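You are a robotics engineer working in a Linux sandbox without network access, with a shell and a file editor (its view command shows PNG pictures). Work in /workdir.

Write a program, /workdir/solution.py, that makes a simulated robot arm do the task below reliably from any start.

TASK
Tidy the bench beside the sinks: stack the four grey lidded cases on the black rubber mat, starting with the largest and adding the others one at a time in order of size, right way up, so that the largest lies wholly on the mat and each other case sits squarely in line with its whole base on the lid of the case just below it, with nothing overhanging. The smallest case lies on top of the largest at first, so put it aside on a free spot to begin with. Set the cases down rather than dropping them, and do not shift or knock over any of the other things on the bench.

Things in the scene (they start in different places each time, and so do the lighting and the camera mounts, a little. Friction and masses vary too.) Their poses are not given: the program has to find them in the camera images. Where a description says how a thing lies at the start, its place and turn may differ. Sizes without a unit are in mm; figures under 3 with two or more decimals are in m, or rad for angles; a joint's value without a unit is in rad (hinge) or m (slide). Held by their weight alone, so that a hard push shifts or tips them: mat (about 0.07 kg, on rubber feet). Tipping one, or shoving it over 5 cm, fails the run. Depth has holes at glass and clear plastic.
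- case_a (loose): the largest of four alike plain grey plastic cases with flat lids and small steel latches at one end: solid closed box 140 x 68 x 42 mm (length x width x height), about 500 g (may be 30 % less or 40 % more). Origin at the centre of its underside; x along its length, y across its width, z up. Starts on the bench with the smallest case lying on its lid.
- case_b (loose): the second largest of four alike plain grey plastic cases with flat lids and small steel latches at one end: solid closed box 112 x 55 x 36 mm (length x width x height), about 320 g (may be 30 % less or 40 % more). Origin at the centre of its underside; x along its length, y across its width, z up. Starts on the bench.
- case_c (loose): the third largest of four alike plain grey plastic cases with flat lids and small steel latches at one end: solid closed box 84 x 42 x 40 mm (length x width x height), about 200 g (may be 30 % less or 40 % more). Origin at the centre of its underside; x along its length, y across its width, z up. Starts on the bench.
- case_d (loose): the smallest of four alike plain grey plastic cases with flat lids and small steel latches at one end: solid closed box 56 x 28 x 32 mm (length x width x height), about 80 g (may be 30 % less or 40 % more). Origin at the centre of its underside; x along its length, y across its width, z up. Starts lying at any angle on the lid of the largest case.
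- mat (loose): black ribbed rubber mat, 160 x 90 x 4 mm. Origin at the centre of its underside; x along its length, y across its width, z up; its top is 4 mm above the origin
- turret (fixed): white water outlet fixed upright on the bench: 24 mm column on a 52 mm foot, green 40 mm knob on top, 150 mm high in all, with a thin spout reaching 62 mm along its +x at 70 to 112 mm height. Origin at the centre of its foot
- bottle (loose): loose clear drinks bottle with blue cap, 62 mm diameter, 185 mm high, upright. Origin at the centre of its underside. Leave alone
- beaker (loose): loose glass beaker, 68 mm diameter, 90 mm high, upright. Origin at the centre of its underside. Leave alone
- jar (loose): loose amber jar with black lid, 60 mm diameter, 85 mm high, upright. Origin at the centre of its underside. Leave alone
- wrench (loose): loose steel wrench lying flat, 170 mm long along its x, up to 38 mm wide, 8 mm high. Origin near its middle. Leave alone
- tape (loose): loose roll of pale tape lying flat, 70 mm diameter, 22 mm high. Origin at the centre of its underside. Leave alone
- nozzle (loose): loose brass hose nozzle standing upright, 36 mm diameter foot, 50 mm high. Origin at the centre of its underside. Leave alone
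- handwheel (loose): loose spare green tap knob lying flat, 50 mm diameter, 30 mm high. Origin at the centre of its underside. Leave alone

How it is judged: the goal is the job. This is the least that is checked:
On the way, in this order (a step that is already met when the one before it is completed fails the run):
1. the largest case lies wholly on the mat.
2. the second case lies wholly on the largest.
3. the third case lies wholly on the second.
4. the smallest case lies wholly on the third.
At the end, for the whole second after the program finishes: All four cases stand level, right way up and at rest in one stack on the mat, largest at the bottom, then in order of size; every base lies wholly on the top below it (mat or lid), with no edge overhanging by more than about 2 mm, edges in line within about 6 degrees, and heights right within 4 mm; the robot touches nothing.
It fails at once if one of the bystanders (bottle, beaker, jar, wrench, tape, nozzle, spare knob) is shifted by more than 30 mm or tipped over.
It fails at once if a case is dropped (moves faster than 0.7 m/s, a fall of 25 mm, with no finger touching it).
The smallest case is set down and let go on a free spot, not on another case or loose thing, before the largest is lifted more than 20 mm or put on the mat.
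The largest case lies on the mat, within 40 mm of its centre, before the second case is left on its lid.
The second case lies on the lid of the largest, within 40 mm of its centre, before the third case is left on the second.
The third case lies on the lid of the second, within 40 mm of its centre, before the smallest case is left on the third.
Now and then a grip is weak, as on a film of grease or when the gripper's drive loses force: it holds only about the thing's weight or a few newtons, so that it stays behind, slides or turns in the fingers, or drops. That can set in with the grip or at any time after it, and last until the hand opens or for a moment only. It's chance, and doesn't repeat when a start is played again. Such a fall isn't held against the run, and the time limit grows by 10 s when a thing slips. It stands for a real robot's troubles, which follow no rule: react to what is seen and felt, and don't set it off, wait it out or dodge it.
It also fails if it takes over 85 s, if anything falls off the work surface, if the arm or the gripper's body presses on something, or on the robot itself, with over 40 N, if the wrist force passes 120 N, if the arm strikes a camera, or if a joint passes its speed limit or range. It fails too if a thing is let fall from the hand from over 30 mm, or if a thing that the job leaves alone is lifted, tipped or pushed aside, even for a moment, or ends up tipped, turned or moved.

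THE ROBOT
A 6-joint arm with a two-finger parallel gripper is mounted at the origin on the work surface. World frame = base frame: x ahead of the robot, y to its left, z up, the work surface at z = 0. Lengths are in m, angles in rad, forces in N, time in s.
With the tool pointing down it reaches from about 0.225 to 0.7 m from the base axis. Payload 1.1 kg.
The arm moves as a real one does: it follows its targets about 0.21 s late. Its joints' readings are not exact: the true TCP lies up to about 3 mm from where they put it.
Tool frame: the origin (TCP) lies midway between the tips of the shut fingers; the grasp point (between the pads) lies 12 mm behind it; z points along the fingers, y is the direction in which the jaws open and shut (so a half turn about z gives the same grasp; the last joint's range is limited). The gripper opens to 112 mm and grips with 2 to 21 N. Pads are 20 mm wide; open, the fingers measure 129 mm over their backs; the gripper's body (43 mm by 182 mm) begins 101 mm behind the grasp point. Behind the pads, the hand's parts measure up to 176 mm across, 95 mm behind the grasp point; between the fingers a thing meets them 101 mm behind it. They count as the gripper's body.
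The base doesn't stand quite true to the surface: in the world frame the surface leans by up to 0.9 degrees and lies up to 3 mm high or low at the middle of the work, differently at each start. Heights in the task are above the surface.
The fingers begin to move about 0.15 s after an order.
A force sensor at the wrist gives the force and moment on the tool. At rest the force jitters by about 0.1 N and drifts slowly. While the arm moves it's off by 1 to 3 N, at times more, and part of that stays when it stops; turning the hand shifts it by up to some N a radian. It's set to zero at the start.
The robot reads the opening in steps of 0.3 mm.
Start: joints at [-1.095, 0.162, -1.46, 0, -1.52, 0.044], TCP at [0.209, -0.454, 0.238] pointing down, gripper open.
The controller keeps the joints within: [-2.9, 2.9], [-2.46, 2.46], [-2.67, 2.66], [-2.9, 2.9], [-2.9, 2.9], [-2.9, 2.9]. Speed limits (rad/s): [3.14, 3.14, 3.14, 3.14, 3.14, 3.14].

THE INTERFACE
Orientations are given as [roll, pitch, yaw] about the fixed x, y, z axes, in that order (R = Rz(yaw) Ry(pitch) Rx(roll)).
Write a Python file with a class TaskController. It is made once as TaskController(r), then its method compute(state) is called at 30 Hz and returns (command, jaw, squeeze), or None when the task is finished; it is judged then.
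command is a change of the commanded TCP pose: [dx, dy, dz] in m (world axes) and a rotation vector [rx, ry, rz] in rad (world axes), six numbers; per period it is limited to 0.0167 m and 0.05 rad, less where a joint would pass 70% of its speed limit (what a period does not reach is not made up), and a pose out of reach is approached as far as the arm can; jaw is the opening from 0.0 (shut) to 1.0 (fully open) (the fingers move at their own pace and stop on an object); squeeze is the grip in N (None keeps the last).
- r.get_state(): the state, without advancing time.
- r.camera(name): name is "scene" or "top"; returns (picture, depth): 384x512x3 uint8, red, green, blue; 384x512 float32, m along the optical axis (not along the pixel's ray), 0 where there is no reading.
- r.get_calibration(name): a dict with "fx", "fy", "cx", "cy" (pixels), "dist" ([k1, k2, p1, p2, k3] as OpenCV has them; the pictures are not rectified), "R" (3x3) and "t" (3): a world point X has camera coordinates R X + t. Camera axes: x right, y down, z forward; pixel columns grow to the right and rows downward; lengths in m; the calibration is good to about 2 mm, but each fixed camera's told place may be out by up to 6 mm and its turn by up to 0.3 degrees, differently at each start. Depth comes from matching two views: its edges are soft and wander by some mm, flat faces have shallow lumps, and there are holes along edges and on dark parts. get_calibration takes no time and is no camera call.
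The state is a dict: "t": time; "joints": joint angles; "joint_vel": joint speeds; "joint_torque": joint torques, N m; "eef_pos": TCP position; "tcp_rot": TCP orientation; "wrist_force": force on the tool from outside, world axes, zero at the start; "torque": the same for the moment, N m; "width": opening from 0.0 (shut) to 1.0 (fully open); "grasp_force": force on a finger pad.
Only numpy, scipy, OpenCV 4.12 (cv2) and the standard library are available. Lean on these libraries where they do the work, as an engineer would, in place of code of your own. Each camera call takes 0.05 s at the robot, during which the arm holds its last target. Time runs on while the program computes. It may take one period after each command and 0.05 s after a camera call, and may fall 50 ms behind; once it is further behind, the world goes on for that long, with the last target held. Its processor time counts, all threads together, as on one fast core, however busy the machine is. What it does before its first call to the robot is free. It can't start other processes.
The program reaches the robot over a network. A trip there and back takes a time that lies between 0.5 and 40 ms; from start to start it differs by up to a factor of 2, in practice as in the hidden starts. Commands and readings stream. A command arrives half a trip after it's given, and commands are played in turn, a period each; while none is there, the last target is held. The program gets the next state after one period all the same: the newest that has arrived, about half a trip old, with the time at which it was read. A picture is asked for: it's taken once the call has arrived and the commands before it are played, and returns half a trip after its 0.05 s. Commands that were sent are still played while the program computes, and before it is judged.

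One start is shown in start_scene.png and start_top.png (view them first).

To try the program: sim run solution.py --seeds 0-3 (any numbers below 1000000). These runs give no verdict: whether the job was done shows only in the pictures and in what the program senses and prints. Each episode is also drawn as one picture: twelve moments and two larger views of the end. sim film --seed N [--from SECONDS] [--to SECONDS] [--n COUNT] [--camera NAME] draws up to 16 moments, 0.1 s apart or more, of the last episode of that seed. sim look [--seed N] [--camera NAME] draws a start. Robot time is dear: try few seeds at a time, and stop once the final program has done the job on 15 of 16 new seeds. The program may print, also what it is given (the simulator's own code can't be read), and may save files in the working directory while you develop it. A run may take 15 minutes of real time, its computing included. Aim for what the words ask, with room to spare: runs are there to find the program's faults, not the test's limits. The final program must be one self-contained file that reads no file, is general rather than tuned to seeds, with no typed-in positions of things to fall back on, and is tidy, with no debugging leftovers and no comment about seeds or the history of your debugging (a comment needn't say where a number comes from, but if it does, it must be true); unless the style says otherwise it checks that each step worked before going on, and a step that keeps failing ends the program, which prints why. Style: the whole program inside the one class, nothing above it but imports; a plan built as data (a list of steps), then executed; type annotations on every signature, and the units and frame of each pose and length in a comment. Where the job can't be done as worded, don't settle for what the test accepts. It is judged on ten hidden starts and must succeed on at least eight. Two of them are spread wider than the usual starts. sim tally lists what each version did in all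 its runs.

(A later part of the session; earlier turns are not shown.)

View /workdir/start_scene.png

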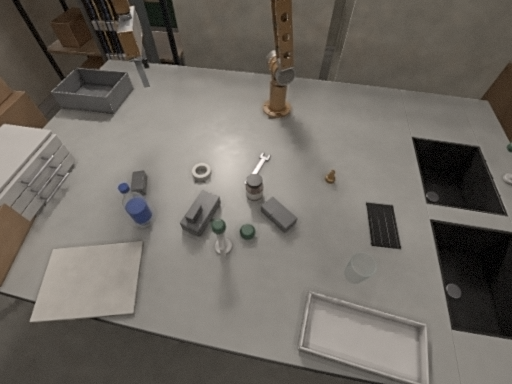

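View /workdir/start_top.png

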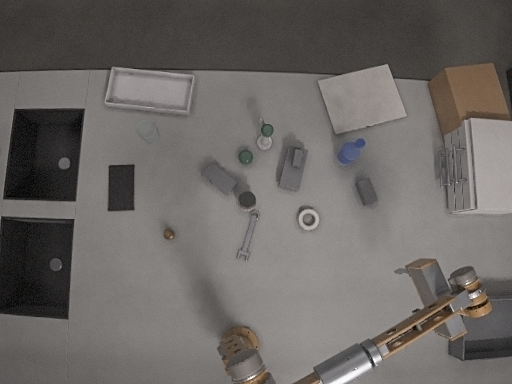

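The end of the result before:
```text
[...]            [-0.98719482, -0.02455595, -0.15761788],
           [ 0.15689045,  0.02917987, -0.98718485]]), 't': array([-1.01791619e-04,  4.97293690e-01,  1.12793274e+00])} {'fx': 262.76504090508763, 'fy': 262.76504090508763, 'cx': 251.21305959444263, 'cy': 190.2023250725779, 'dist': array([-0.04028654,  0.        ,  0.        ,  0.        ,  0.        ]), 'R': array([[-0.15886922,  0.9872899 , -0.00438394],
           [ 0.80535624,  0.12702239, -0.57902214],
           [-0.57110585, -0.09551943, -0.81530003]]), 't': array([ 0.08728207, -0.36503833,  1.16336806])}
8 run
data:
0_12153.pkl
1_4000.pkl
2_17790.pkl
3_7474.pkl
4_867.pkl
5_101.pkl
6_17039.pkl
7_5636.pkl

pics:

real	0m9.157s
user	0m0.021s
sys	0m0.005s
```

```bash
cd /workdir/data; mv 3_* s0.pkl; mv 0_* s1.pkl; mv 2_* s2.pkl; mv 1_* s3.pkl; mv 7_* s4.pkl; mv 4_* s5.pkl; mv 6_* s6.pkl; mv 5_* s7.pkl; cd ..
cat > v.py <<'E'
import numpy as np, cv2, pickle
def cloud(dep,c):
    K=np.array([[c['fx'],0,c['cx']],[0,c['fy'],c['cy']],[0,0,1]])
    u,v=np.meshgrid(np.arange(512.),np.arange(384.))
    n=cv2.undistortPoints(np.stack([u,v],-1).reshape(-1,1,2),K,c['dist']).reshape(384,512,2)
    P=np.concatenate([n,np.ones((384,512,1))],-1)*dep[...,None]
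    return (P-c['t'])@c['R']
if __name__=='__main__':
  ims=[]
  for s in range(8):
    d=pickle.load(open(f'data/s{s}.pkl','rb'))
    ims.append(d['top'][0][0][40:340,:,::-1])
    print(-d['top_cal']['R'].T@d['top_cal']['t'],-d['scene_cal']['R'].T@d['scene_cal']['t'])
  cv2.imwrite('a.png',np.vstack([np.hstack(ims[i:i+2]) for i in range(0,8,2)]))
  d=pickle.load(open(f'data/s0.pkl','rb'))
  for n,box in(('top',(100,280,90,400)),('scene',(130,300,100,410))):
    im,dep=d[n][0]
    P=cloud(dep,d[n+'_cal'])
    h=cv2.applyColorMap(np.clip((P[...,2]+.015)/.1*255,0,255).astype('u1'),cv2.COLORMAP_TURBO);h[dep==0]=0
    f=lambda x:cv2.resize(x[box[0]:box[1],box[2]:box[3]],None,fx=4,fy=4,interpolation=cv2.INTER_NEAREST)
    cv2.imwrite(n+'.png',np.vstack([f(im[...,::-1]),f(h)]))
    D=np.array([x[1] for x in d[n]]);I=np.array([x[0] for x in d[n]]).astype(float)
    print(np.median(D.std(0,ddof=1)),np.median(I.std(0,ddof=1)))
E
python3 v.py
```

View /workdir/a.png

View /workdir/top.png

View /workdir/scene.png

```text
[ 0.34195064 -0.01761843  1.18995994] [0.98530964 0.08927467 0.77297804]
[0.33828282 0.00356579 1.21091752] [0.99736141 0.07265367 0.72641058]
[0.33130773 0.00639574 1.21506179] [1.00181612 0.0954077  0.75629252]
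[ 0.33054739 -0.00218806  1.21003173] [0.99233158 0.08316351 0.76228074]
[ 0.33648517 -0.00654736  1.21454996] [1.0069715  0.11343494 0.75494941]
[ 0.33534935 -0.00163157  1.19806964] [0.99175267 0.07304565 0.75703286]
[ 0.37475409 -0.01527569  1.20482817] [0.99519244 0.0862086  0.75995604]
[ 0.31396681 -0.02080313  1.19185795] [0.97225865 0.07131959 0.73751138]
0.0024876115 1.8257418583505538
0.0018824334 1.2909944487358056
```

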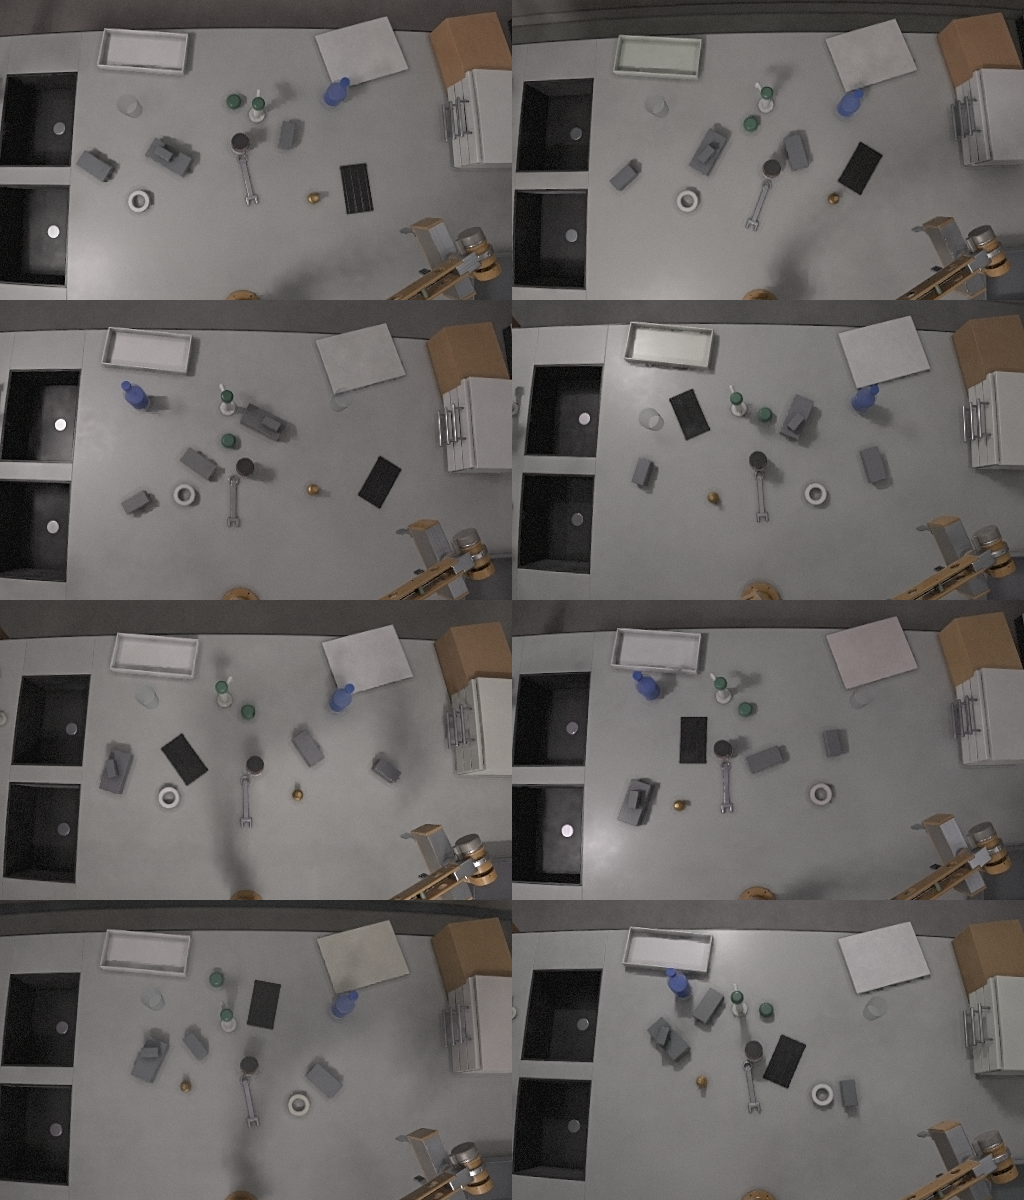

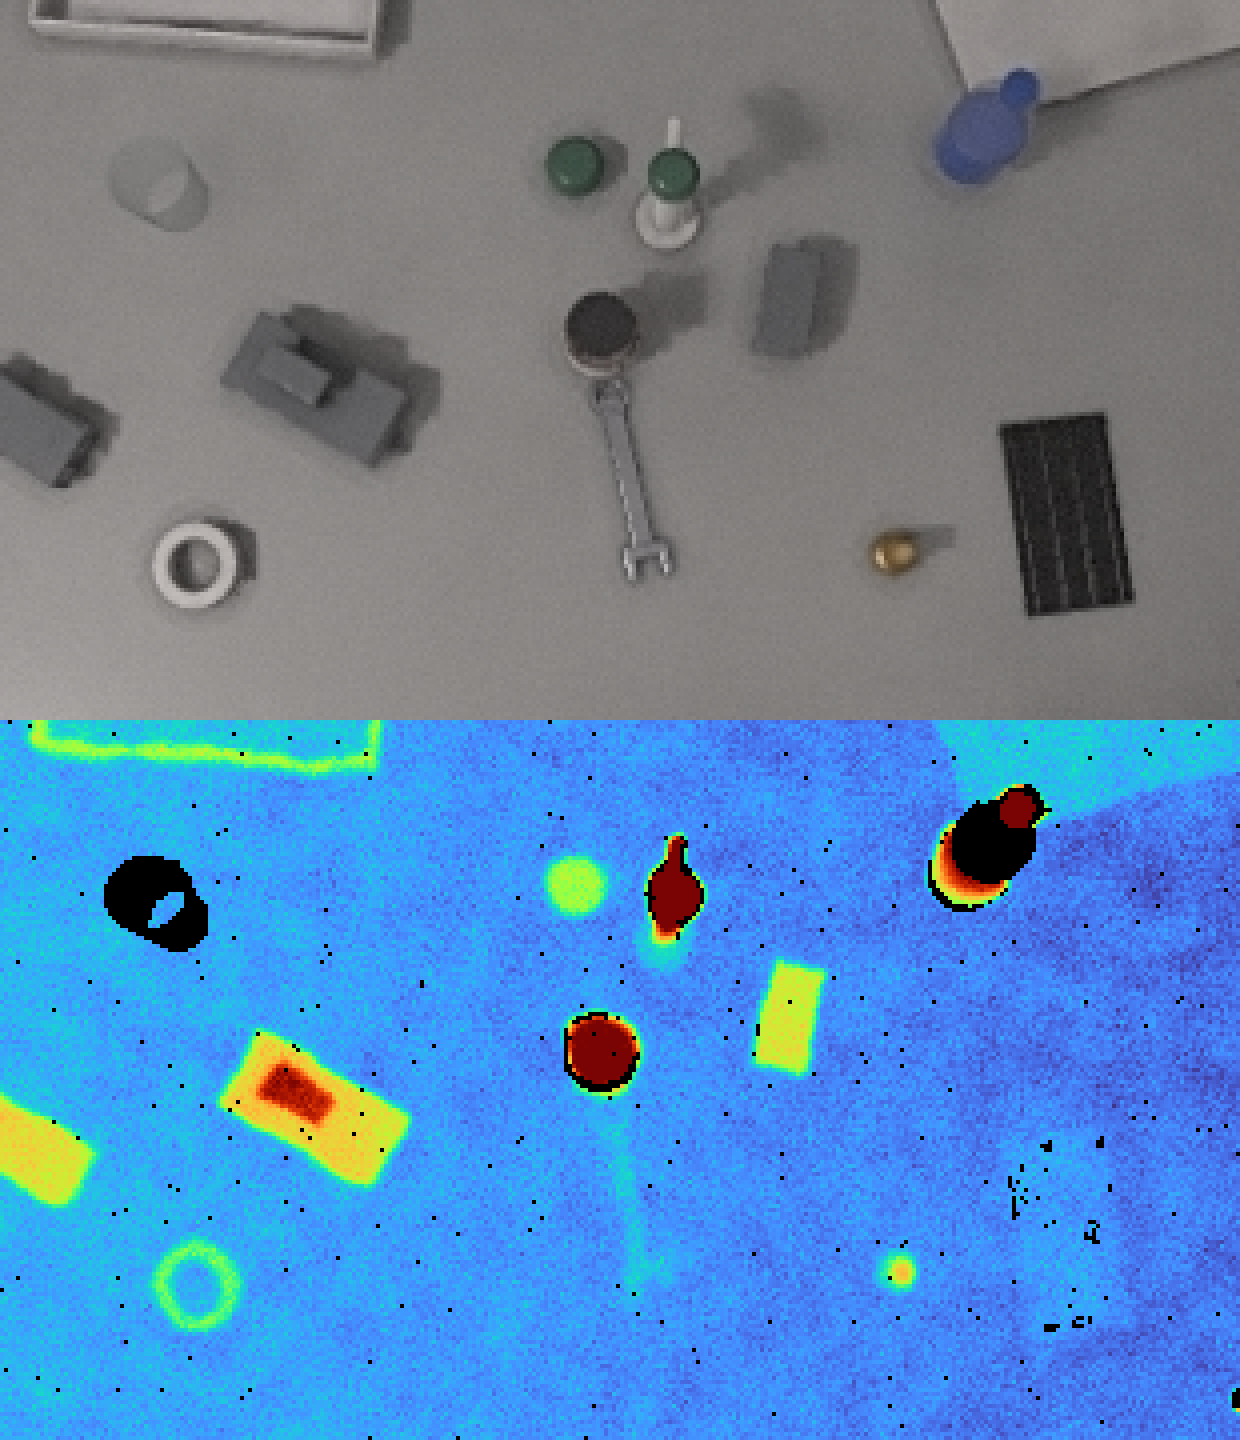

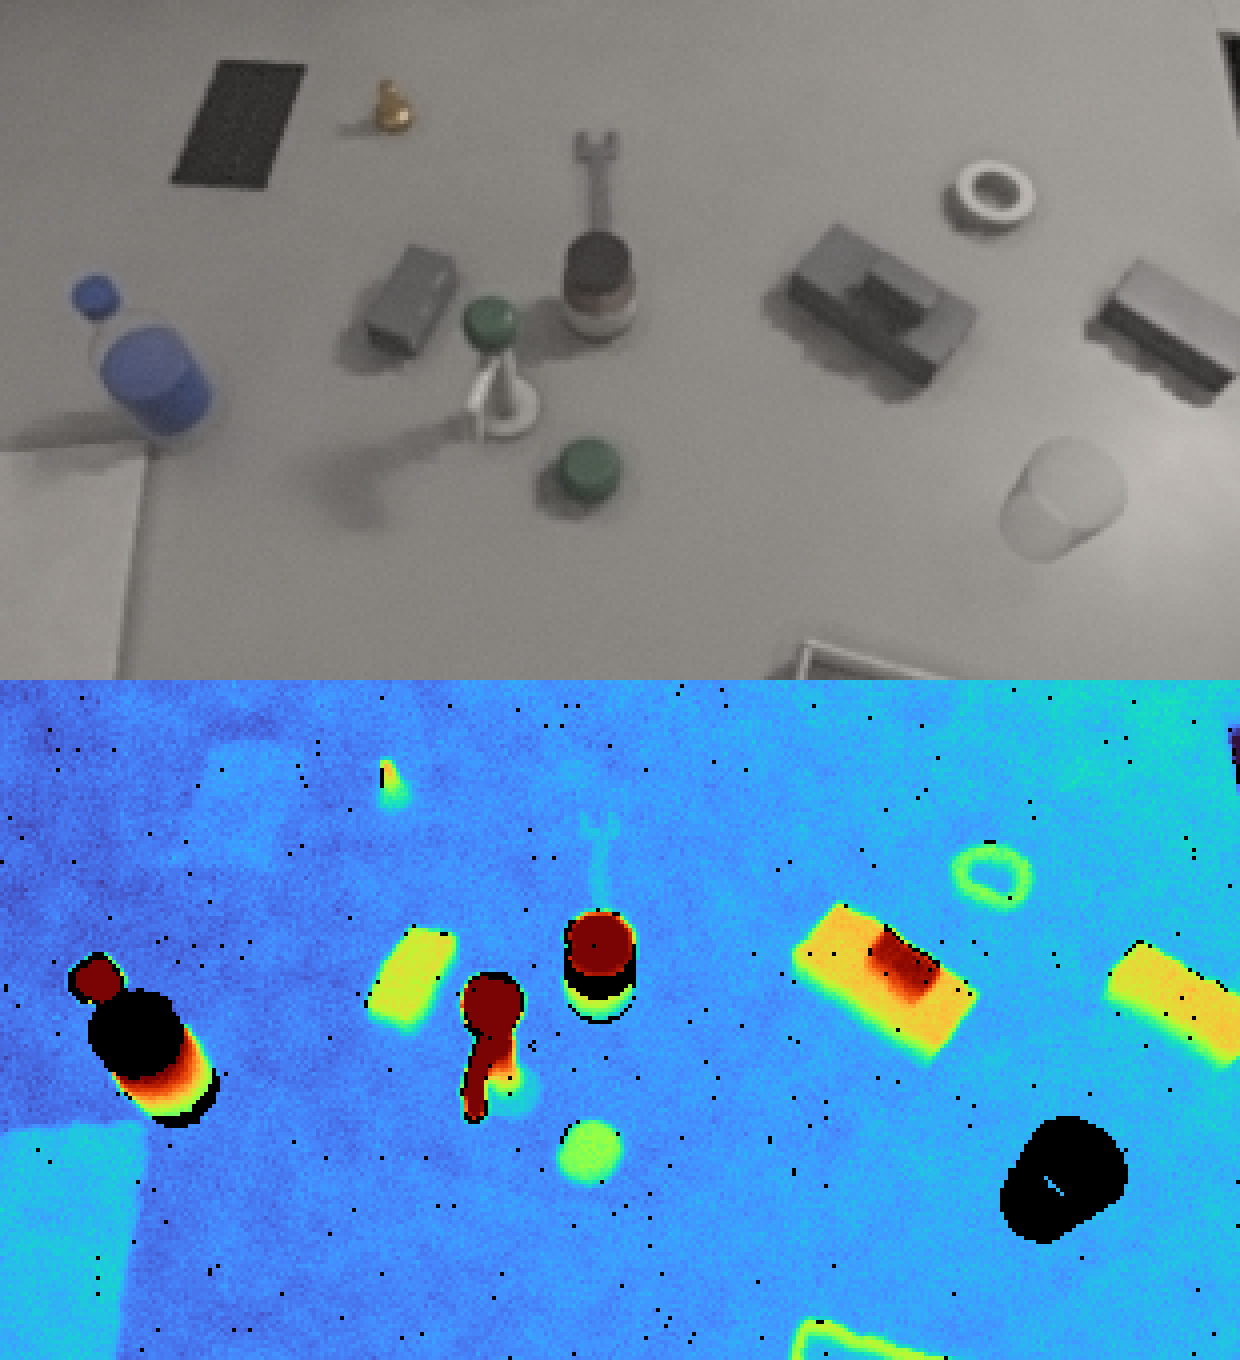

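```bash
cd /workdir; cat > probe.py <<'E'
import numpy as np, pickle
from scipy.spatial.transform import Rotation as Ro
class TaskController:
    def __init__(s,r):
        s.r=r; s.st=r.get_state(); s.p=s.st['eef_pos'].copy(); s.R=Ro.from_euler('xyz',s.st['tcp_rot']); s.g=s.run(); s.log=[]; s.jaw=1.; s.pics=[]
    def compute(s,st):
        s.st=st
        c=next(s.g,None)
        s.log.append((st,s.p.copy(),s.R.as_rotvec(),s.jaw))
        if c is None:
            pickle.dump((s.log,s.pics,{n:s.r.get_calibration(n) for n in('top','scene')}),open('probe.pkl','wb')); return None
        return c,s.jaw,21.
    def mv(s,p,yaw,tilt,T,w=20):
        R=Ro.from_euler('xyz',[np.pi,tilt,yaw]); d=np.array(p)-s.p; rv=(R*s.R.inv()).as_rotvec(); n=int(T*30)
        u=np.linspace(0,1,n+1); u=np.diff(u**3*(10-15*u+6*u*u))
        for k in u:
            s.p=s.p+d*k; s.R=Ro.from_rotvec(rv*k)*s.R
            yield np.r_[d*k,rv*k]
        for i in range(w): yield np.zeros(6)
    def pic(s):
        s.pics.append((s.st,s.r.camera('top'),s.r.camera('scene')))
    def run(s):
        yield from s.mv([.4,-.1,.25],0,0,1.8,30); s.pic()
        s.jaw=.5
        yield from s.mv([.65,.05,.3],0,0,1.5,30); s.pic()
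        s.jaw=1
        yield from s.mv([.65,.05,.3],0,0,.1,30); s.pic()
        yield from s.mv([.65,.05,.3],1.57,0,2.1,30); s.pic()
        s.jaw=0
        yield from s.mv([.4,.3,.25],1.57,.4,2,30); s.pic()
        yield from s.mv([.25,.15,.25],0,-.3,2.2,30); s.pic()
        yield from s.mv([.22,.15,.06],0,0,1.2,30); s.pic()
        for i in range(150):
            s.p[2]-=.0006
            yield np.array([0,0,-.0006,0,0,0])
            if i==10: f=s.st['wrist_force'][2]
            if i>10 and s.st['wrist_force'][2]>f+3: break
        for i in range(15): yield np.zeros(6)
        yield from s.mv([.22,.15,.06],0,0,.6,20)
E
sim run probe.py --seeds 0; cat > p2.py <<'E'
import numpy as np,pickle,cv2
from v import cloud
from scipy.spatial.transform import Rotation as Ro
np.set_printoptions(precision=2,suppress=True,linewidth=200)
log,pics,cal=pickle.load(open('probe.pkl','rb'))
for i,(st,p,rv,j) in enumerate(log):
    if i%5==0 or len(log)-62<i<len(log)-35: print('%.2f'%st['t'],(p*1e3).round(),(st['eef_pos']-p)*1e3,np.degrees((Ro.from_euler('xyz',st['tcp_rot'])*Ro.from_rotvec(rv).inv()).as_rotvec()),st['wrist_force'],j,'%.3f %.1f'%(st['width'],st['grasp_force']))
cv2.imwrite('a.png',np.vstack([np.hstack([p[1][0],p[2][0]]) for p in [pics[0],pics[1],pics[3],pics[6]]])[...,::-1])
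out=[]
for k in (0,1,2,3):
    st=pics[k][0]; im=np.zeros((800,1200,3),'u1')
    for n,x,col in(('top',pics[k][1],(0,255,0)),('scene',pics[k][2],(255,255,255))):
        P=cloud(x[1],cal[n])[x[1]>0]; P=Ro.from_euler('xyz',st['tcp_rot']).inv().apply(P-st['eef_pos'])*1e3
        P=P[(abs(P[:,:2])<149).all(1)&(P[:,2]<20)&(P[:,2]>-370)]
        for a in(0,1): im[(750+2*P[:,2]).astype(int),(300+600*a+2*P[:,a]).astype(int)]=col
    im=cv2.dilate(im,np.ones((3,3)));im[50::100]=90;im[:,::100]=90
    out.append(im)
cv2.imwrite('b.png',cv2.resize(np.vstack([np.hstack(out[:2]),np.hstack(out[2:])]),None,fx=.7,fy=.7,interpolation=cv2.INTER_AREA))
E
python3 p2.py
```

View /workdir/a.png

View /workdir/b.png

```text
seed 0: ran (25.62 s, 0.06 s of it while the program computed)
  peaks (forces smoothed over 0.04 s; joint_speed as a share of its limit): {'wrist_N': 22.47, 'joint_speed': 0.44}
seed 0 drawn, picture: /workdir/pics/film_9_0.png
1 run
0.00 [ 212. -454.  237.] [-0.01 -0.02 -0.  ] [ 0. -0. -0.] [0. 0. 0.] 1.0 1.000 0.0
0.15 [ 214. -450.  237.] [-2.16 -4.07 -0.14] [ 0.   -0.   -0.75] [ 0.05  0.12 -0.08] 1.0 1.000 0.0
0.32 [ 223. -432.  238.] [-11.2  -21.57   0.35] [-0.19 -0.06 -3.76] [ 0.08 -1.02  0.3 ] 1.0 1.000 0.0
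0.48 [ 241. -398.  239.] [-26.03 -45.52   0.46] [-0.21  0.01 -8.39] [-0.11 -0.64 -0.27] 1.0 1.000 0.0
0.65 [ 268. -348.  241.] [-38.05 -68.68  -0.31] [ -0.15   0.02 -12.76] [-0.93  0.85  0.16] 1.0 1.000 0.0
0.82 [ 299. -289.  243.] [-46.44 -86.95  -0.57] [ -0.17  -0.06 -16.1 ] [-2.49 -0.44  0.59] 1.0 1.000 0.0
0.98 [ 332. -228.  245.] [-49.27 -94.82  -0.56] [ -0.19  -0.15 -17.52] [-1.76 -0.95 -1.36] 1.0 1.000 0.0
1.15 [ 360. -174.  247.] [-45.98 -89.94  -0.35] [ -0.16  -0.21 -16.61] [-0.27 -0.1  -0.18] 1.0 1.000 0.0
1.32 [ 382. -133.  249.] [-37.3  -72.63   0.17] [ -0.13  -0.2  -13.04] [-2.87 -0.22 -0.94] 1.0 1.000 0.0
1.48 [ 395. -109.  250.] [-26.66 -48.22   0.  ] [-0.08 -0.17 -8.69] [-1.01  0.46  0.36] 1.0 1.000 0.0
1.65 [ 400. -101.  250.] [-16.35 -22.48   0.7 ] [-0.03  0.02 -4.12] [-0.91  0.86  0.56] 1.0 1.000 0.0
1.82 [ 400. -100.  250.] [-6.94 -5.75  1.46] [-0.1  -0.15 -1.09] [-1.4  -0.18 -0.62] 1.0 1.000 0.0
1.98 [ 400. -100.  250.] [-3.55 -1.01  1.72] [-0.15 -0.12 -0.23] [-1.26 -0.44 -0.35] 1.0 1.000 0.0
2.15 [ 400. -100.  250.] [-2.65 -0.49  1.69] [-0.16 -0.09 -0.12] [-1.61 -0.13 -0.81] 1.0 1.000 0.0
2.32 [ 400. -100.  250.] [-2.41 -0.52  1.68] [-0.16 -0.08 -0.12] [-1.61 -0.15 -0.59] 1.0 1.000 0.0
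2.48 [ 400. -100.  250.] [-2.32 -0.47  1.7 ] [-0.16 -0.08 -0.12] [-1.76 -0.35 -0.55] 1.0 1.000 0.0
2.65 [ 400. -100.  250.] [-2.28 -0.38  1.72] [-0.16 -0.08 -0.12] [-1.37 -0.21 -0.7 ] 1.0 1.000 0.0
2.98 [ 400. -100.  250.] [-2.45 -0.39  1.68] [-0.16 -0.08 -0.12] [-1.52 -0.22 -0.51] 0.5 1.000 0.0
3.15 [407. -96. 251.] [-9.61 -4.57  0.29] [-0.16 -0.05 -0.13] [-1.44 -0.47 -0.97] 0.5 0.995 0.0
3.32 [430. -82. 256.] [-30.51 -16.52  -3.56] [-0.11  0.2  -0.22] [-1.49 -1.32 -0.48] 0.5 0.831 0.0
3.48 [470. -58. 264.] [-54.19 -32.92  -8.22] [-0.19  0.05 -0.56] [-2.11  0.23 -0.41] 0.5 0.633 0.0
3.65 [520. -28. 274.] [-73.4  -45.   -11.75] [-0.19  0.05 -0.6 ] [-2.72 -0.65 -0.84] 0.5 0.506 0.0
3.82 [571.   2. 284.] [-80.45 -50.13 -12.71] [-0.19  0.04 -0.68] [-0.28 -0.61 -0.25] 0.5 0.501 0.0
3.98 [613.  28. 293.] [-72.68 -45.98 -10.98] [-0.19  0.   -0.65] [-2.56 -0.25  0.82] 0.5 0.499 0.0
4.15 [639.  44. 298.] [-51.19 -31.28  -7.39] [-0.17 -0.31 -0.38] [-1.02 -1.2  -0.44] 0.5 0.499 0.0
4.32 [649.  50. 300.] [-26.71 -15.19  -3.39] [-0.15 -0.29 -0.25] [-1.2   0.05 -0.18] 0.5 0.499 0.0
4.48 [650.  50. 300.] [-8.8  -3.53 -0.73] [-0.15 -0.26 -0.25] [-1.35  0.16 -0.26] 0.5 0.499 0.0
4.65 [650.  50. 300.] [-3.11  0.2   0.56] [-0.16 -0.18 -0.18] [-1.48 -0.31 -0.3 ] 0.5 0.499 0.0
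4.82 [650.  50. 300.] [-2.23  0.37  1.59] [-0.17 -0.15 -0.18] [-1.75 -0.41 -0.32] 0.5 0.499 0.0
4.98 [650.  50. 300.] [-2.19  0.34  1.88] [-0.17 -0.13 -0.15] [-1.7  -0.36 -0.44] 0.5 0.499 0.0
5.15 [650.  50. 300.] [-2.25  0.36  1.85] [-0.17 -0.11 -0.11] [-2.01 -0.47 -0.39] 0.5 0.499 0.0
5.32 [650.  50. 300.] [-2.25  0.08  1.8 ] [-0.17 -0.09 -0.11] [-1.87 -0.61 -0.32] 0.5 0.499 0.0
5.65 [650.  50. 300.] [-2.24 -0.36  1.75] [-0.17 -0.08 -0.14] [-1.94 -0.4  -0.07] 1 0.499 0.0
5.82 [650.  50. 300.] [-2.24 -0.38  1.75] [-0.17 -0.08 -0.14] [-1.5  -0.4  -0.17] 1 0.504 0.0
5.98 [650.  50. 300.] [-2.24 -0.34  1.74] [-0.16 -0.08 -0.14] [-1.92 -0.53 -0.21] 1 0.670 0.0
6.15 [650.  50. 300.] [-2.25 -0.33  1.74] [-0.16 -0.08 -0.14] [-1.51 -0.61 -0.36] 1 0.869 0.0
6.32 [650.  50. 300.] [-2.24 -0.33  1.74] [-0.16 -0.08 -0.14] [-1.6  -0.59 -0.37] 1 0.993 0.0
6.48 [650.  50. 300.] [-2.25 -0.33  1.74] [-0.16 -0.08 -0.13] [-1.74 -0.4  -0.25] 1 1.000 0.0
6.65 [650.  50. 300.] [-2.25 -0.34  1.74] [-0.16 -0.08 -0.13] [-1.76 -0.54 -0.43] 1 1.000 0.0
6.98 [650.  50. 300.] [-2.25 -0.33  1.74] [-0.16 -0.08 -0.34] [-1.77 -0.39 -0.15] 1 1.000 0.0
7.15 [650.  50. 300.] [-2.24 -0.34  1.74] [-0.16 -0.09 -2.11] [-1.8  -0.37 -0.2 ] 1 1.000 0.0
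7.32 [650.  50. 300.] [-2.25 -0.3   1.73] [-0.15 -0.09 -5.85] [-1.43 -0.49 -0.27] 1 1.000 0.0
7.48 [650.  50. 300.] [-2.25 -0.3   1.72] [ -0.15  -0.09 -10.53] [-1.32 -0.32 -0.33] 1 1.000 0.0
7.65 [650.  50. 300.] [-2.25 -0.24  1.72] [ -0.13  -0.1  -15.12] [-2.04 -0.96 -0.22] 1 1.000 0.0
7.82 [650.  50. 300.] [-2.1  -0.17  1.71] [ -0.11  -0.13 -18.67] [-1.55 -0.44 -0.26] 1 1.000 0.0
7.98 [650.  50. 300.] [-1.88 -0.21  1.69] [ -0.07  -0.16 -20.56] [-2.65 -1.56 -0.11] 1 1.000 0.0
8.15 [650.  50. 300.] [-1.72 -0.2   1.67] [ -0.03  -0.18 -20.46] [-2.66 -1.96 -0.14] 1 1.000 0.0
8.32 [650.  50. 300.] [-1.63 -0.19  1.65] [  0.01  -0.18 -18.18] [-1.96 -2.12  0.16] 1 1.000 0.0
8.48 [650.  50. 300.] [-1.6  -0.2   1.63] [  0.04  -0.18 -14.31] [-1.7  -2.44  0.45] 1 1.000 0.0
8.65 [650.  50. 300.] [-1.6  -0.19  1.6 ] [ 0.06 -0.17 -9.61] [-1.56 -3.54 -0.68] 1 1.000 0.0
8.82 [650.  50. 300.] [-1.6  -0.19  1.6 ] [ 0.08 -0.17 -4.93] [-1.58 -2.05 -0.81] 1 1.000 0.0
8.98 [650.  50. 300.] [-1.6  -0.19  1.58] [ 0.08 -0.17 -1.57] [-1.64 -2.9   0.37] 1 1.000 0.0
9.15 [650.  50. 300.] [-1.6  -0.2   1.59] [ 0.08 -0.18 -0.4 ] [-1.41 -2.77 -0.08] 1 1.000 0.0
9.32 [650.  50. 300.] [-1.62 -0.21  1.37] [ 0.08 -0.16 -0.14] [-1.4  -2.69 -0.13] 1 1.000 0.0
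9.48 [650.  50. 300.] [-1.88 -0.24  0.86] [ 0.07 -0.1  -0.11] [-1.21 -2.67 -0.11] 1 1.000 0.0
9.65 [650.  50. 300.] [-2.1  -0.27  1.35] [ 0.08 -0.13 -0.11] [-1.33 -3.03  0.12] 1 1.000 0.0
9.82 [650.  50. 300.] [-2.19 -0.28  1.65] [ 0.08 -0.16 -0.1 ] [-1.24 -2.77 -0.18] 1 1.000 0.0
9.98 [650.  50. 300.] [-2.23 -0.29  1.74] [ 0.08 -0.16 -0.11] [-1.3  -2.79 -0.07] 0 1.000 0.0
10.32 [648.  52. 300.] [-0.14 -2.43  2.16] [ 0.28 -0.16 -0.12] [-1.41 -3.07  0.  ] 0 1.000 0.0
10.48 [639.  61. 298.] [  8.24 -11.79   3.66] [ 1.09 -0.15 -0.24] [-0.79 -2.6   0.06] 0 0.869 0.0
10.65 [620.  80. 294.] [ 21.8  -28.52   6.3 ] [ 2.23 -0.17 -0.65] [-0.37 -3.69  0.64] 0 0.673 0.0
10.82 [591. 109. 288.] [ 36.45 -41.4    9.42] [ 3.59 -0.17 -0.61] [-1.34 -4.07  0.05] 0 0.472 0.0
10.98 [556. 144. 281.] [ 49.11 -52.9   12.23] [ 4.75 -0.17 -0.71] [-0.56 -3.33 -0.03] 0 0.271 0.0
11.15 [517. 183. 273.] [ 56.96 -59.58  14.  ] [ 5.49 -0.17 -0.82] [-1.91 -2.62 -0.65] 0 0.072 0.0
11.32 [479. 221. 266.] [ 58.53 -60.21  14.29] [ 5.67 -0.15 -0.76] [-1.99 -3.75  0.33] 0 0.005 0.0
11.48 [446. 254. 259.] [ 53.18 -52.83  13.1 ] [ 5.3  -0.18 -0.46] [-1.2  -2.56 -1.31] 0 0.005 0.0
11.65 [422. 278. 254.] [ 42.26 -41.93  10.81] [ 4.38 -0.14 -0.18] [-0.7  -2.52  1.51] 0 0.005 0.0
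11.82 [407. 293. 251.] [ 27.83 -28.5   10.16] [ 3.27 -0.4  -0.18] [-2.16 -3.03  0.63] 0 0.005 0.0
11.98 [401. 299. 250.] [ 13.05 -14.5    7.53] [ 1.98 -0.49 -0.2 ] [-0.96 -2.52  0.52] 0 0.005 0.0
12.15 [400. 300. 250.] [ 2.2  -5.24  3.8 ] [ 0.75 -0.32 -0.12] [-0.62 -2.45  0.16] 0 0.005 0.0
12.32 [400. 300. 250.] [-1.76 -2.16  1.44] [ 0.15 -0.16 -0.12] [-1.31 -2.09  0.14] 0 0.005 0.0
12.48 [400. 300. 250.] [-2.17 -1.17  1.33] [ 0.05 -0.17 -0.13] [-1.25 -2.17  0.72] 0 0.005 0.0
12.65 [400. 300. 250.] [-2.13 -0.72  1.56] [ 0.07 -0.19 -0.11] [-1.06 -2.23  0.66] 0 0.005 0.0
12.82 [400. 300. 250.] [-2.16 -0.48  1.67] [ 0.08 -0.2  -0.09] [-1.12 -2.28  0.27] 0 0.005 0.0
12.98 [400. 300. 250.] [-2.22 -0.35  1.71] [ 0.08 -0.2  -0.08] [-1.15 -2.28  0.69] 0 0.005 0.0
13.15 [400. 300. 250.] [-2.24 -0.28  1.72] [ 0.08 -0.2  -0.07] [-0.83 -2.41  0.53] 0 0.005 0.0
13.48 [399. 299. 250.] [-1.28  0.71  1.73] [-0.12 -0.    0.49] [-1.14 -2.19  0.49] 0 0.005 0.0
13.65 [395. 295. 250.] [3.22 5.21 1.68] [-1.    0.77  2.75] [-1.14 -2.3   0.29] 0 0.005 0.0
13.82 [386. 286. 250.] [ 9.29 12.26  1.31] [-2.31  2.14  6.5 ] [-1.32 -2.7   0.27] 0 0.005 0.0
13.98 [372. 272. 250.] [16.51 19.23  1.57] [-3.86  3.74 10.94] [-1.71 -2.07  1.71] 0 0.005 0.0
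14.15 [354. 254. 250.] [23.43 25.85  1.99] [-5.31  5.09 14.83] [-1.46 -0.67  0.18] 0 0.005 0.0
14.32 [334. 234. 250.] [28.6  30.66  2.64] [-6.42  6.05 17.7 ] [-1.78 -1.72  0.69] 0 0.005 0.0
14.48 [312. 212. 250.] [31.09 32.83  3.43] [-7.03  6.5  19.08] [-1.9  -1.23  0.65] 0 0.005 0.0
14.65 [292. 192. 250.] [30.84 31.54  4.14] [-7.02  6.38 18.67] [-2.1  -1.94  0.19] 0 0.005 0.0
14.82 [275. 175. 250.] [27.06 27.18  4.44] [-6.36  5.82 16.41] [-2.42 -0.47  0.51] 0 0.005 0.0
14.98 [262. 162. 250.] [20.04 20.4   4.2 ] [-5.28  4.88 12.82] [-2.69 -0.76 -0.98] 0 0.005 0.0
15.15 [254. 154. 250.] [12.75 13.24  3.77] [-3.75  3.44  8.72] [-2.8  -0.13 -0.57] 0 0.005 0.0
15.32 [251. 151. 250.] [5.38 6.27 3.29] [-2.18  1.95  4.62] [-2.09 -0.86 -0.77] 0 0.005 0.0
15.48 [250. 150. 250.] [-0.43  1.39  2.97] [-0.95  0.79  1.57] [-2.16 -0.52  0.08] 0 0.005 0.0
15.65 [250. 150. 250.] [-2.17 -0.41  2.57] [-0.34  0.18  0.2 ] [-0.72 -0.92 -0.65] 0 0.005 0.0
15.82 [250. 150. 250.] [-2.4  -0.56  2.01] [-0.19  0.01 -0.13] [-1.12 -0.33 -0.36] 0 0.005 0.0
15.98 [250. 150. 250.] [-2.37 -0.45  1.77] [-0.15 -0.04 -0.18] [-1.09  0.06 -0.55] 0 0.005 0.0
16.15 [250. 150. 250.] [-2.33 -0.36  1.72] [-0.14 -0.06 -0.18] [-1.26 -0.21 -0.55] 0 0.005 0.0
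16.32 [250. 150. 250.] [-2.3  -0.31  1.72] [-0.13 -0.07 -0.17] [-1.45 -0.03 -0.47] 0 0.005 0.0
16.48 [250. 150. 250.] [-2.27 -0.29  1.74] [-0.12 -0.08 -0.17] [-1.17 -0.33 -0.47] 0 0.005 0.0
16.82 [249. 150. 246.] [-1.61 -0.27  5.83] [-0.12 -0.45 -0.17] [-1.12 -0.05 -0.52] 0 0.005 0.0
16.98 [246. 150. 224.] [ 1.64 -0.17 25.86] [-0.1  -2.33 -0.14] [-0.94 -0.31  0.22] 0 0.005 0.0
17.15 [240. 150. 184.] [ 5.84  0.18 53.34] [-0.02 -4.81 -0.07] [-1.98  0.05  0.85] 0 0.005 0.0
17.32 [232. 150. 135.] [ 9.13  0.34 71.45] [-0.12 -6.44 -0.01] [-1.96 -0.43  0.05] 0 0.005 0.0
17.48 [225. 150.  92.] [ 9.58  0.52 71.14] [-0.21 -6.42  0.1 ] [-0.57  0.22 -1.41] 0 0.005 0.0
17.65 [221. 150.  67.] [ 6.6   0.34 51.9 ] [-0.26 -4.67  0.19] [-1.28  0.52 -1.18] 0 0.005 0.0
17.82 [220. 150.  60.] [ 2.41 -1.22 24.47] [-0.27 -2.16 -0.04] [-1.45 -0.78 -0.42] 0 0.005 0.0
17.98 [220. 150.  60.] [-0.73 -1.23  7.75] [-0.22 -0.63 -0.19] [-2.18 -0.11 -0.11] 0 0.005 0.0
18.15 [220. 150.  60.] [-1.39 -0.34  3.23] [-0.12 -0.28 -0.15] [-1.43 -0.43 -0.05] 0 0.005 0.0
18.32 [220. 150.  60.] [-0.73  0.71  2.26] [ 0.04 -0.36 -0.13] [-1.19 -0.65 -0.03] 0 0.005 0.0
18.48 [220. 150.  60.] [-1.45  0.23  1.92] [-0.05 -0.22 -0.13] [-1.48 -0.88 -0.09] 0 0.005 0.0
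18.65 [220. 150.  60.] [-1.85 -0.07  1.8 ] [-0.11 -0.15 -0.14] [-1.42 -0.42 -0.19] 0 0.005 0.0
18.82 [220. 150.  60.] [-2.03 -0.22  1.77] [-0.14 -0.11 -0.14] [-1.59 -0.28  0.07] 0 0.005 0.0
19.15 [220. 150.  58.] [-2.15 -0.32  4.14] [-0.15 -0.09 -0.14] [-1.13 -0.66  0.04] 0 0.005 0.0
19.32 [220. 150.  55.] [-2.29 -0.43  5.91] [-0.18 -0.06 -0.13] [-1.6  -0.6  -0.21] 0 0.005 0.0
19.48 [220. 150.  52.] [-2.27 -0.42  6.32] [-0.17 -0.07 -0.13] [-1.72 -0.37 -0.34] 0 0.005 0.0
19.65 [220. 150.  49.] [-2.27 -0.34  6.41] [-0.17 -0.07 -0.13] [-1.38  0.03  0.37] 0 0.005 0.0
19.82 [220. 150.  46.] [-2.28 -0.29  6.44] [-0.16 -0.08 -0.12] [-1.75 -0.66  0.45] 0 0.005 0.0
19.98 [220. 150.  43.] [-2.27 -0.27  6.45] [-0.16 -0.08 -0.13] [-1.68 -0.64  0.2 ] 0 0.005 0.0
20.15 [220. 150.  40.] [-2.27 -0.26  6.45] [-0.16 -0.08 -0.13] [-1.26 -0.61  0.41] 0 0.005 0.0
20.32 [220. 150.  37.] [-2.27 -0.25  6.46] [-0.16 -0.08 -0.13] [-1.32 -0.49  0.18] 0 0.005 0.0
20.48 [220. 150.  34.] [-2.26 -0.24  6.46] [-0.16 -0.08 -0.13] [-1.37 -0.58 -0.03] 0 0.005 0.0
20.65 [220. 150.  31.] [-2.27 -0.24  6.46] [-0.16 -0.08 -0.13] [-1.1  -0.48 -0.12] 0 0.005 0.0
20.82 [220. 150.  28.] [-2.27 -0.24  6.45] [-0.16 -0.08 -0.13] [-1.63 -0.42  0.11] 0 0.005 0.0
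20.98 [220. 150.  25.] [-2.27 -0.23  6.46] [-0.16 -0.08 -0.13] [-1.68 -0.77  0.2 ] 0 0.005 0.0
21.15 [220. 150.  22.] [-2.28 -0.23  6.45] [-0.16 -0.08 -0.13] [-1.31 -0.17  0.14] 0 0.005 0.0
21.32 [220. 150.  19.] [-2.28 -0.23  6.45] [-0.15 -0.08 -0.13] [-1.89  0.2  -0.28] 0 0.005 0.0
21.48 [220. 150.  16.] [-2.28 -0.22  6.46] [-0.15 -0.08 -0.13] [-1.67 -0.15  0.05] 0 0.005 0.0
21.65 [220. 150.  13.] [-2.29 -0.22  6.45] [-0.15 -0.08 -0.13] [-1.44  0.27 -0.16] 0 0.005 0.0
21.82 [220. 150.  10.] [-2.29 -0.22  6.45] [-0.15 -0.07 -0.13] [-0.95  0.06  0.08] 0 0.005 0.0
21.98 [220. 150.   7.] [-2.3  -0.22  6.45] [-0.15 -0.07 -0.13] [-1.84 -0.28  0.23] 0 0.005 0.0
22.15 [220. 150.   4.] [-2.27 -0.24  6.45] [-0.16 -0.08 -0.13] [-1.74 -0.16 -0.24] 0 0.005 0.0
22.25 [220. 150.   2.] [-2.26 -0.25  6.46] [-0.16 -0.08 -0.13] [-1.96 -0.46 -0.04] 0 0.005 0.0
22.28 [220. 150.   1.] [-2.26 -0.25  6.46] [-0.16 -0.08 -0.12] [-1.58 -0.23 -0.06] 0 0.005 0.0
22.32 [220. 150.   1.] [-2.25 -0.25  6.46] [-0.16 -0.08 -0.12] [-1.44  0.11  0.31] 0 0.005 0.0
22.35 [220. 150.  -0.] [-2.26 -0.26  6.45] [-0.16 -0.08 -0.12] [-1.62  0.23 -0.1 ] 0 0.005 0.0
22.38 [220. 150.  -1.] [-2.26 -0.25  6.46] [-0.16 -0.08 -0.13] [-1.47 -0.03  0.03] 0 0.005 0.0
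22.42 [220. 150.  -1.] [-2.26 -0.25  6.45] [-0.16 -0.08 -0.13] [-1.63 -0.15  0.05] 0 0.005 0.0
22.45 [220. 150.  -2.] [-2.24 -0.25  6.74] [-0.18 -0.07 -0.13] [-1.59  0.1   1.79] 0 0.005 0.6
22.48 [220. 150.  -2.] [-2.18 -0.24  6.7 ] [-0.21 -0.05 -0.09] [-1.35 -0.29  3.35] 0 0.005 0.7
22.52 [220. 150.  -2.] [-2.2  -0.25  6.64] [-0.25 -0.04 -0.09] [-1.9  -0.05  9.91] 0 0.005 5.3
22.55 [220. 150.  -2.] [-2.18 -0.24  6.6 ] [-0.28 -0.03 -0.04] [-3.36 -1.53 13.71] 0 0.005 7.3
22.58 [220. 150.  -2.] [-2.17 -0.24  6.59] [-0.3  -0.01  0.02] [-4.04 -2.06 15.41] 0 0.005 7.6
22.62 [220. 150.  -2.] [-2.15 -0.23  6.6 ] [-0.29 -0.03  0.03] [-4.72 -2.67 15.53] 0 0.005 7.7
22.65 [220. 150.  -2.] [-2.15 -0.22  6.6 ] [-0.28 -0.04  0.05] [-5.19 -3.28 15.3 ] 0 0.005 7.6
22.68 [220. 150.  -2.] [-2.14 -0.22  6.58] [-0.28 -0.03  0.09] [-5.62 -3.42 16.9 ] 0 0.005 8.5
22.72 [220. 150.  -2.] [-2.14 -0.22  6.58] [-0.29 -0.03  0.11] [-6.13 -3.77 18.24] 0 0.005 9.1
22.75 [220. 150.  -2.] [-2.13 -0.22  6.57] [-0.29 -0.03  0.12] [-6.36 -3.73 19.21] 0 0.005 9.7
22.78 [220. 150.  -2.] [-2.13 -0.22  6.56] [-0.29 -0.02  0.14] [-6.57 -4.05 19.82] 0 0.005 10.0
22.82 [220. 150.  -2.] [-2.14 -0.22  6.56] [-0.29 -0.02  0.14] [-6.64 -3.79 20.11] 0 0.005 10.3
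22.85 [220. 150.  -2.] [-2.14 -0.21  6.56] [-0.3  -0.02  0.15] [-6.82 -4.01 20.64] 0 0.005 10.4
22.88 [220. 150.  -2.] [-2.13 -0.21  6.56] [-0.29 -0.02  0.15] [-7.06 -4.2  20.78] 0 0.005 10.5
22.92 [220. 150.  -2.] [-2.13 -0.22  6.55] [-0.3  -0.02  0.15] [-7.09 -4.3  21.03] 0 0.005 10.5
22.95 [220. 150.  -2.] [-2.13 -0.21  6.55] [-0.3  -0.02  0.15] [-7.17 -4.25 21.13] 0 0.005 10.6
22.98 [220. 150.  -2.] [-2.13 -0.21  6.46] [-0.29 -0.02  0.15] [-7.14 -4.35 21.15] 0 0.005 10.6
23.02 [220. 150.  -1.] [-2.13 -0.22  5.84] [-0.3  -0.02  0.15] [-7.23 -4.35 21.45] 0 0.005 10.6
23.05 [220. 150.   0.] [-2.13 -0.21  4.36] [-0.3  -0.02  0.15] [-7.39 -4.32 21.45] 0 0.005 10.7
23.08 [220. 150.   3.] [-2.12 -0.21  1.84] [-0.29 -0.02  0.15] [-7.33 -4.26 21.12] 0 0.005 10.7
23.15 [220. 150.  11.] [-2.13 -0.22 -6.42] [-0.3  -0.02  0.15] [-7.23 -4.26 21.14] 0 0.005 10.7
23.32 [220. 150.  42.] [ -2.51  -0.75 -35.78] [-0.24 -0.04 -0.14] [-1.59  0.37 -1.25] 0 0.005 0.0
23.48 [220. 150.  59.] [ -6.07  -3.51 -34.8 ] [-0.73  0.53 -0.11] [-1.45 -0.23 -0.16] 0 0.005 0.0
23.65 [220. 150.  60.] [ -3.86  -1.48 -13.08] [-0.44  0.15 -0.08] [-2.04 -0.82  0.16] 0 0.005 0.0
23.82 [220. 150.  60.] [-4.16 -0.34 -3.1 ] [-0.35  0.11  0.13] [-1.28 -0.17 -0.16] 0 0.005 0.0
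23.98 [220. 150.  60.] [-3.37 -0.19  0.12] [-0.26  0.02  0.05] [-1.59 -0.42 -0.15] 0 0.005 0.0
24.15 [220. 150.  60.] [-2.73 -0.27  1.18] [-0.21 -0.04 -0.06] [-1.35 -0.36 -0.11] 0 0.005 0.0
```

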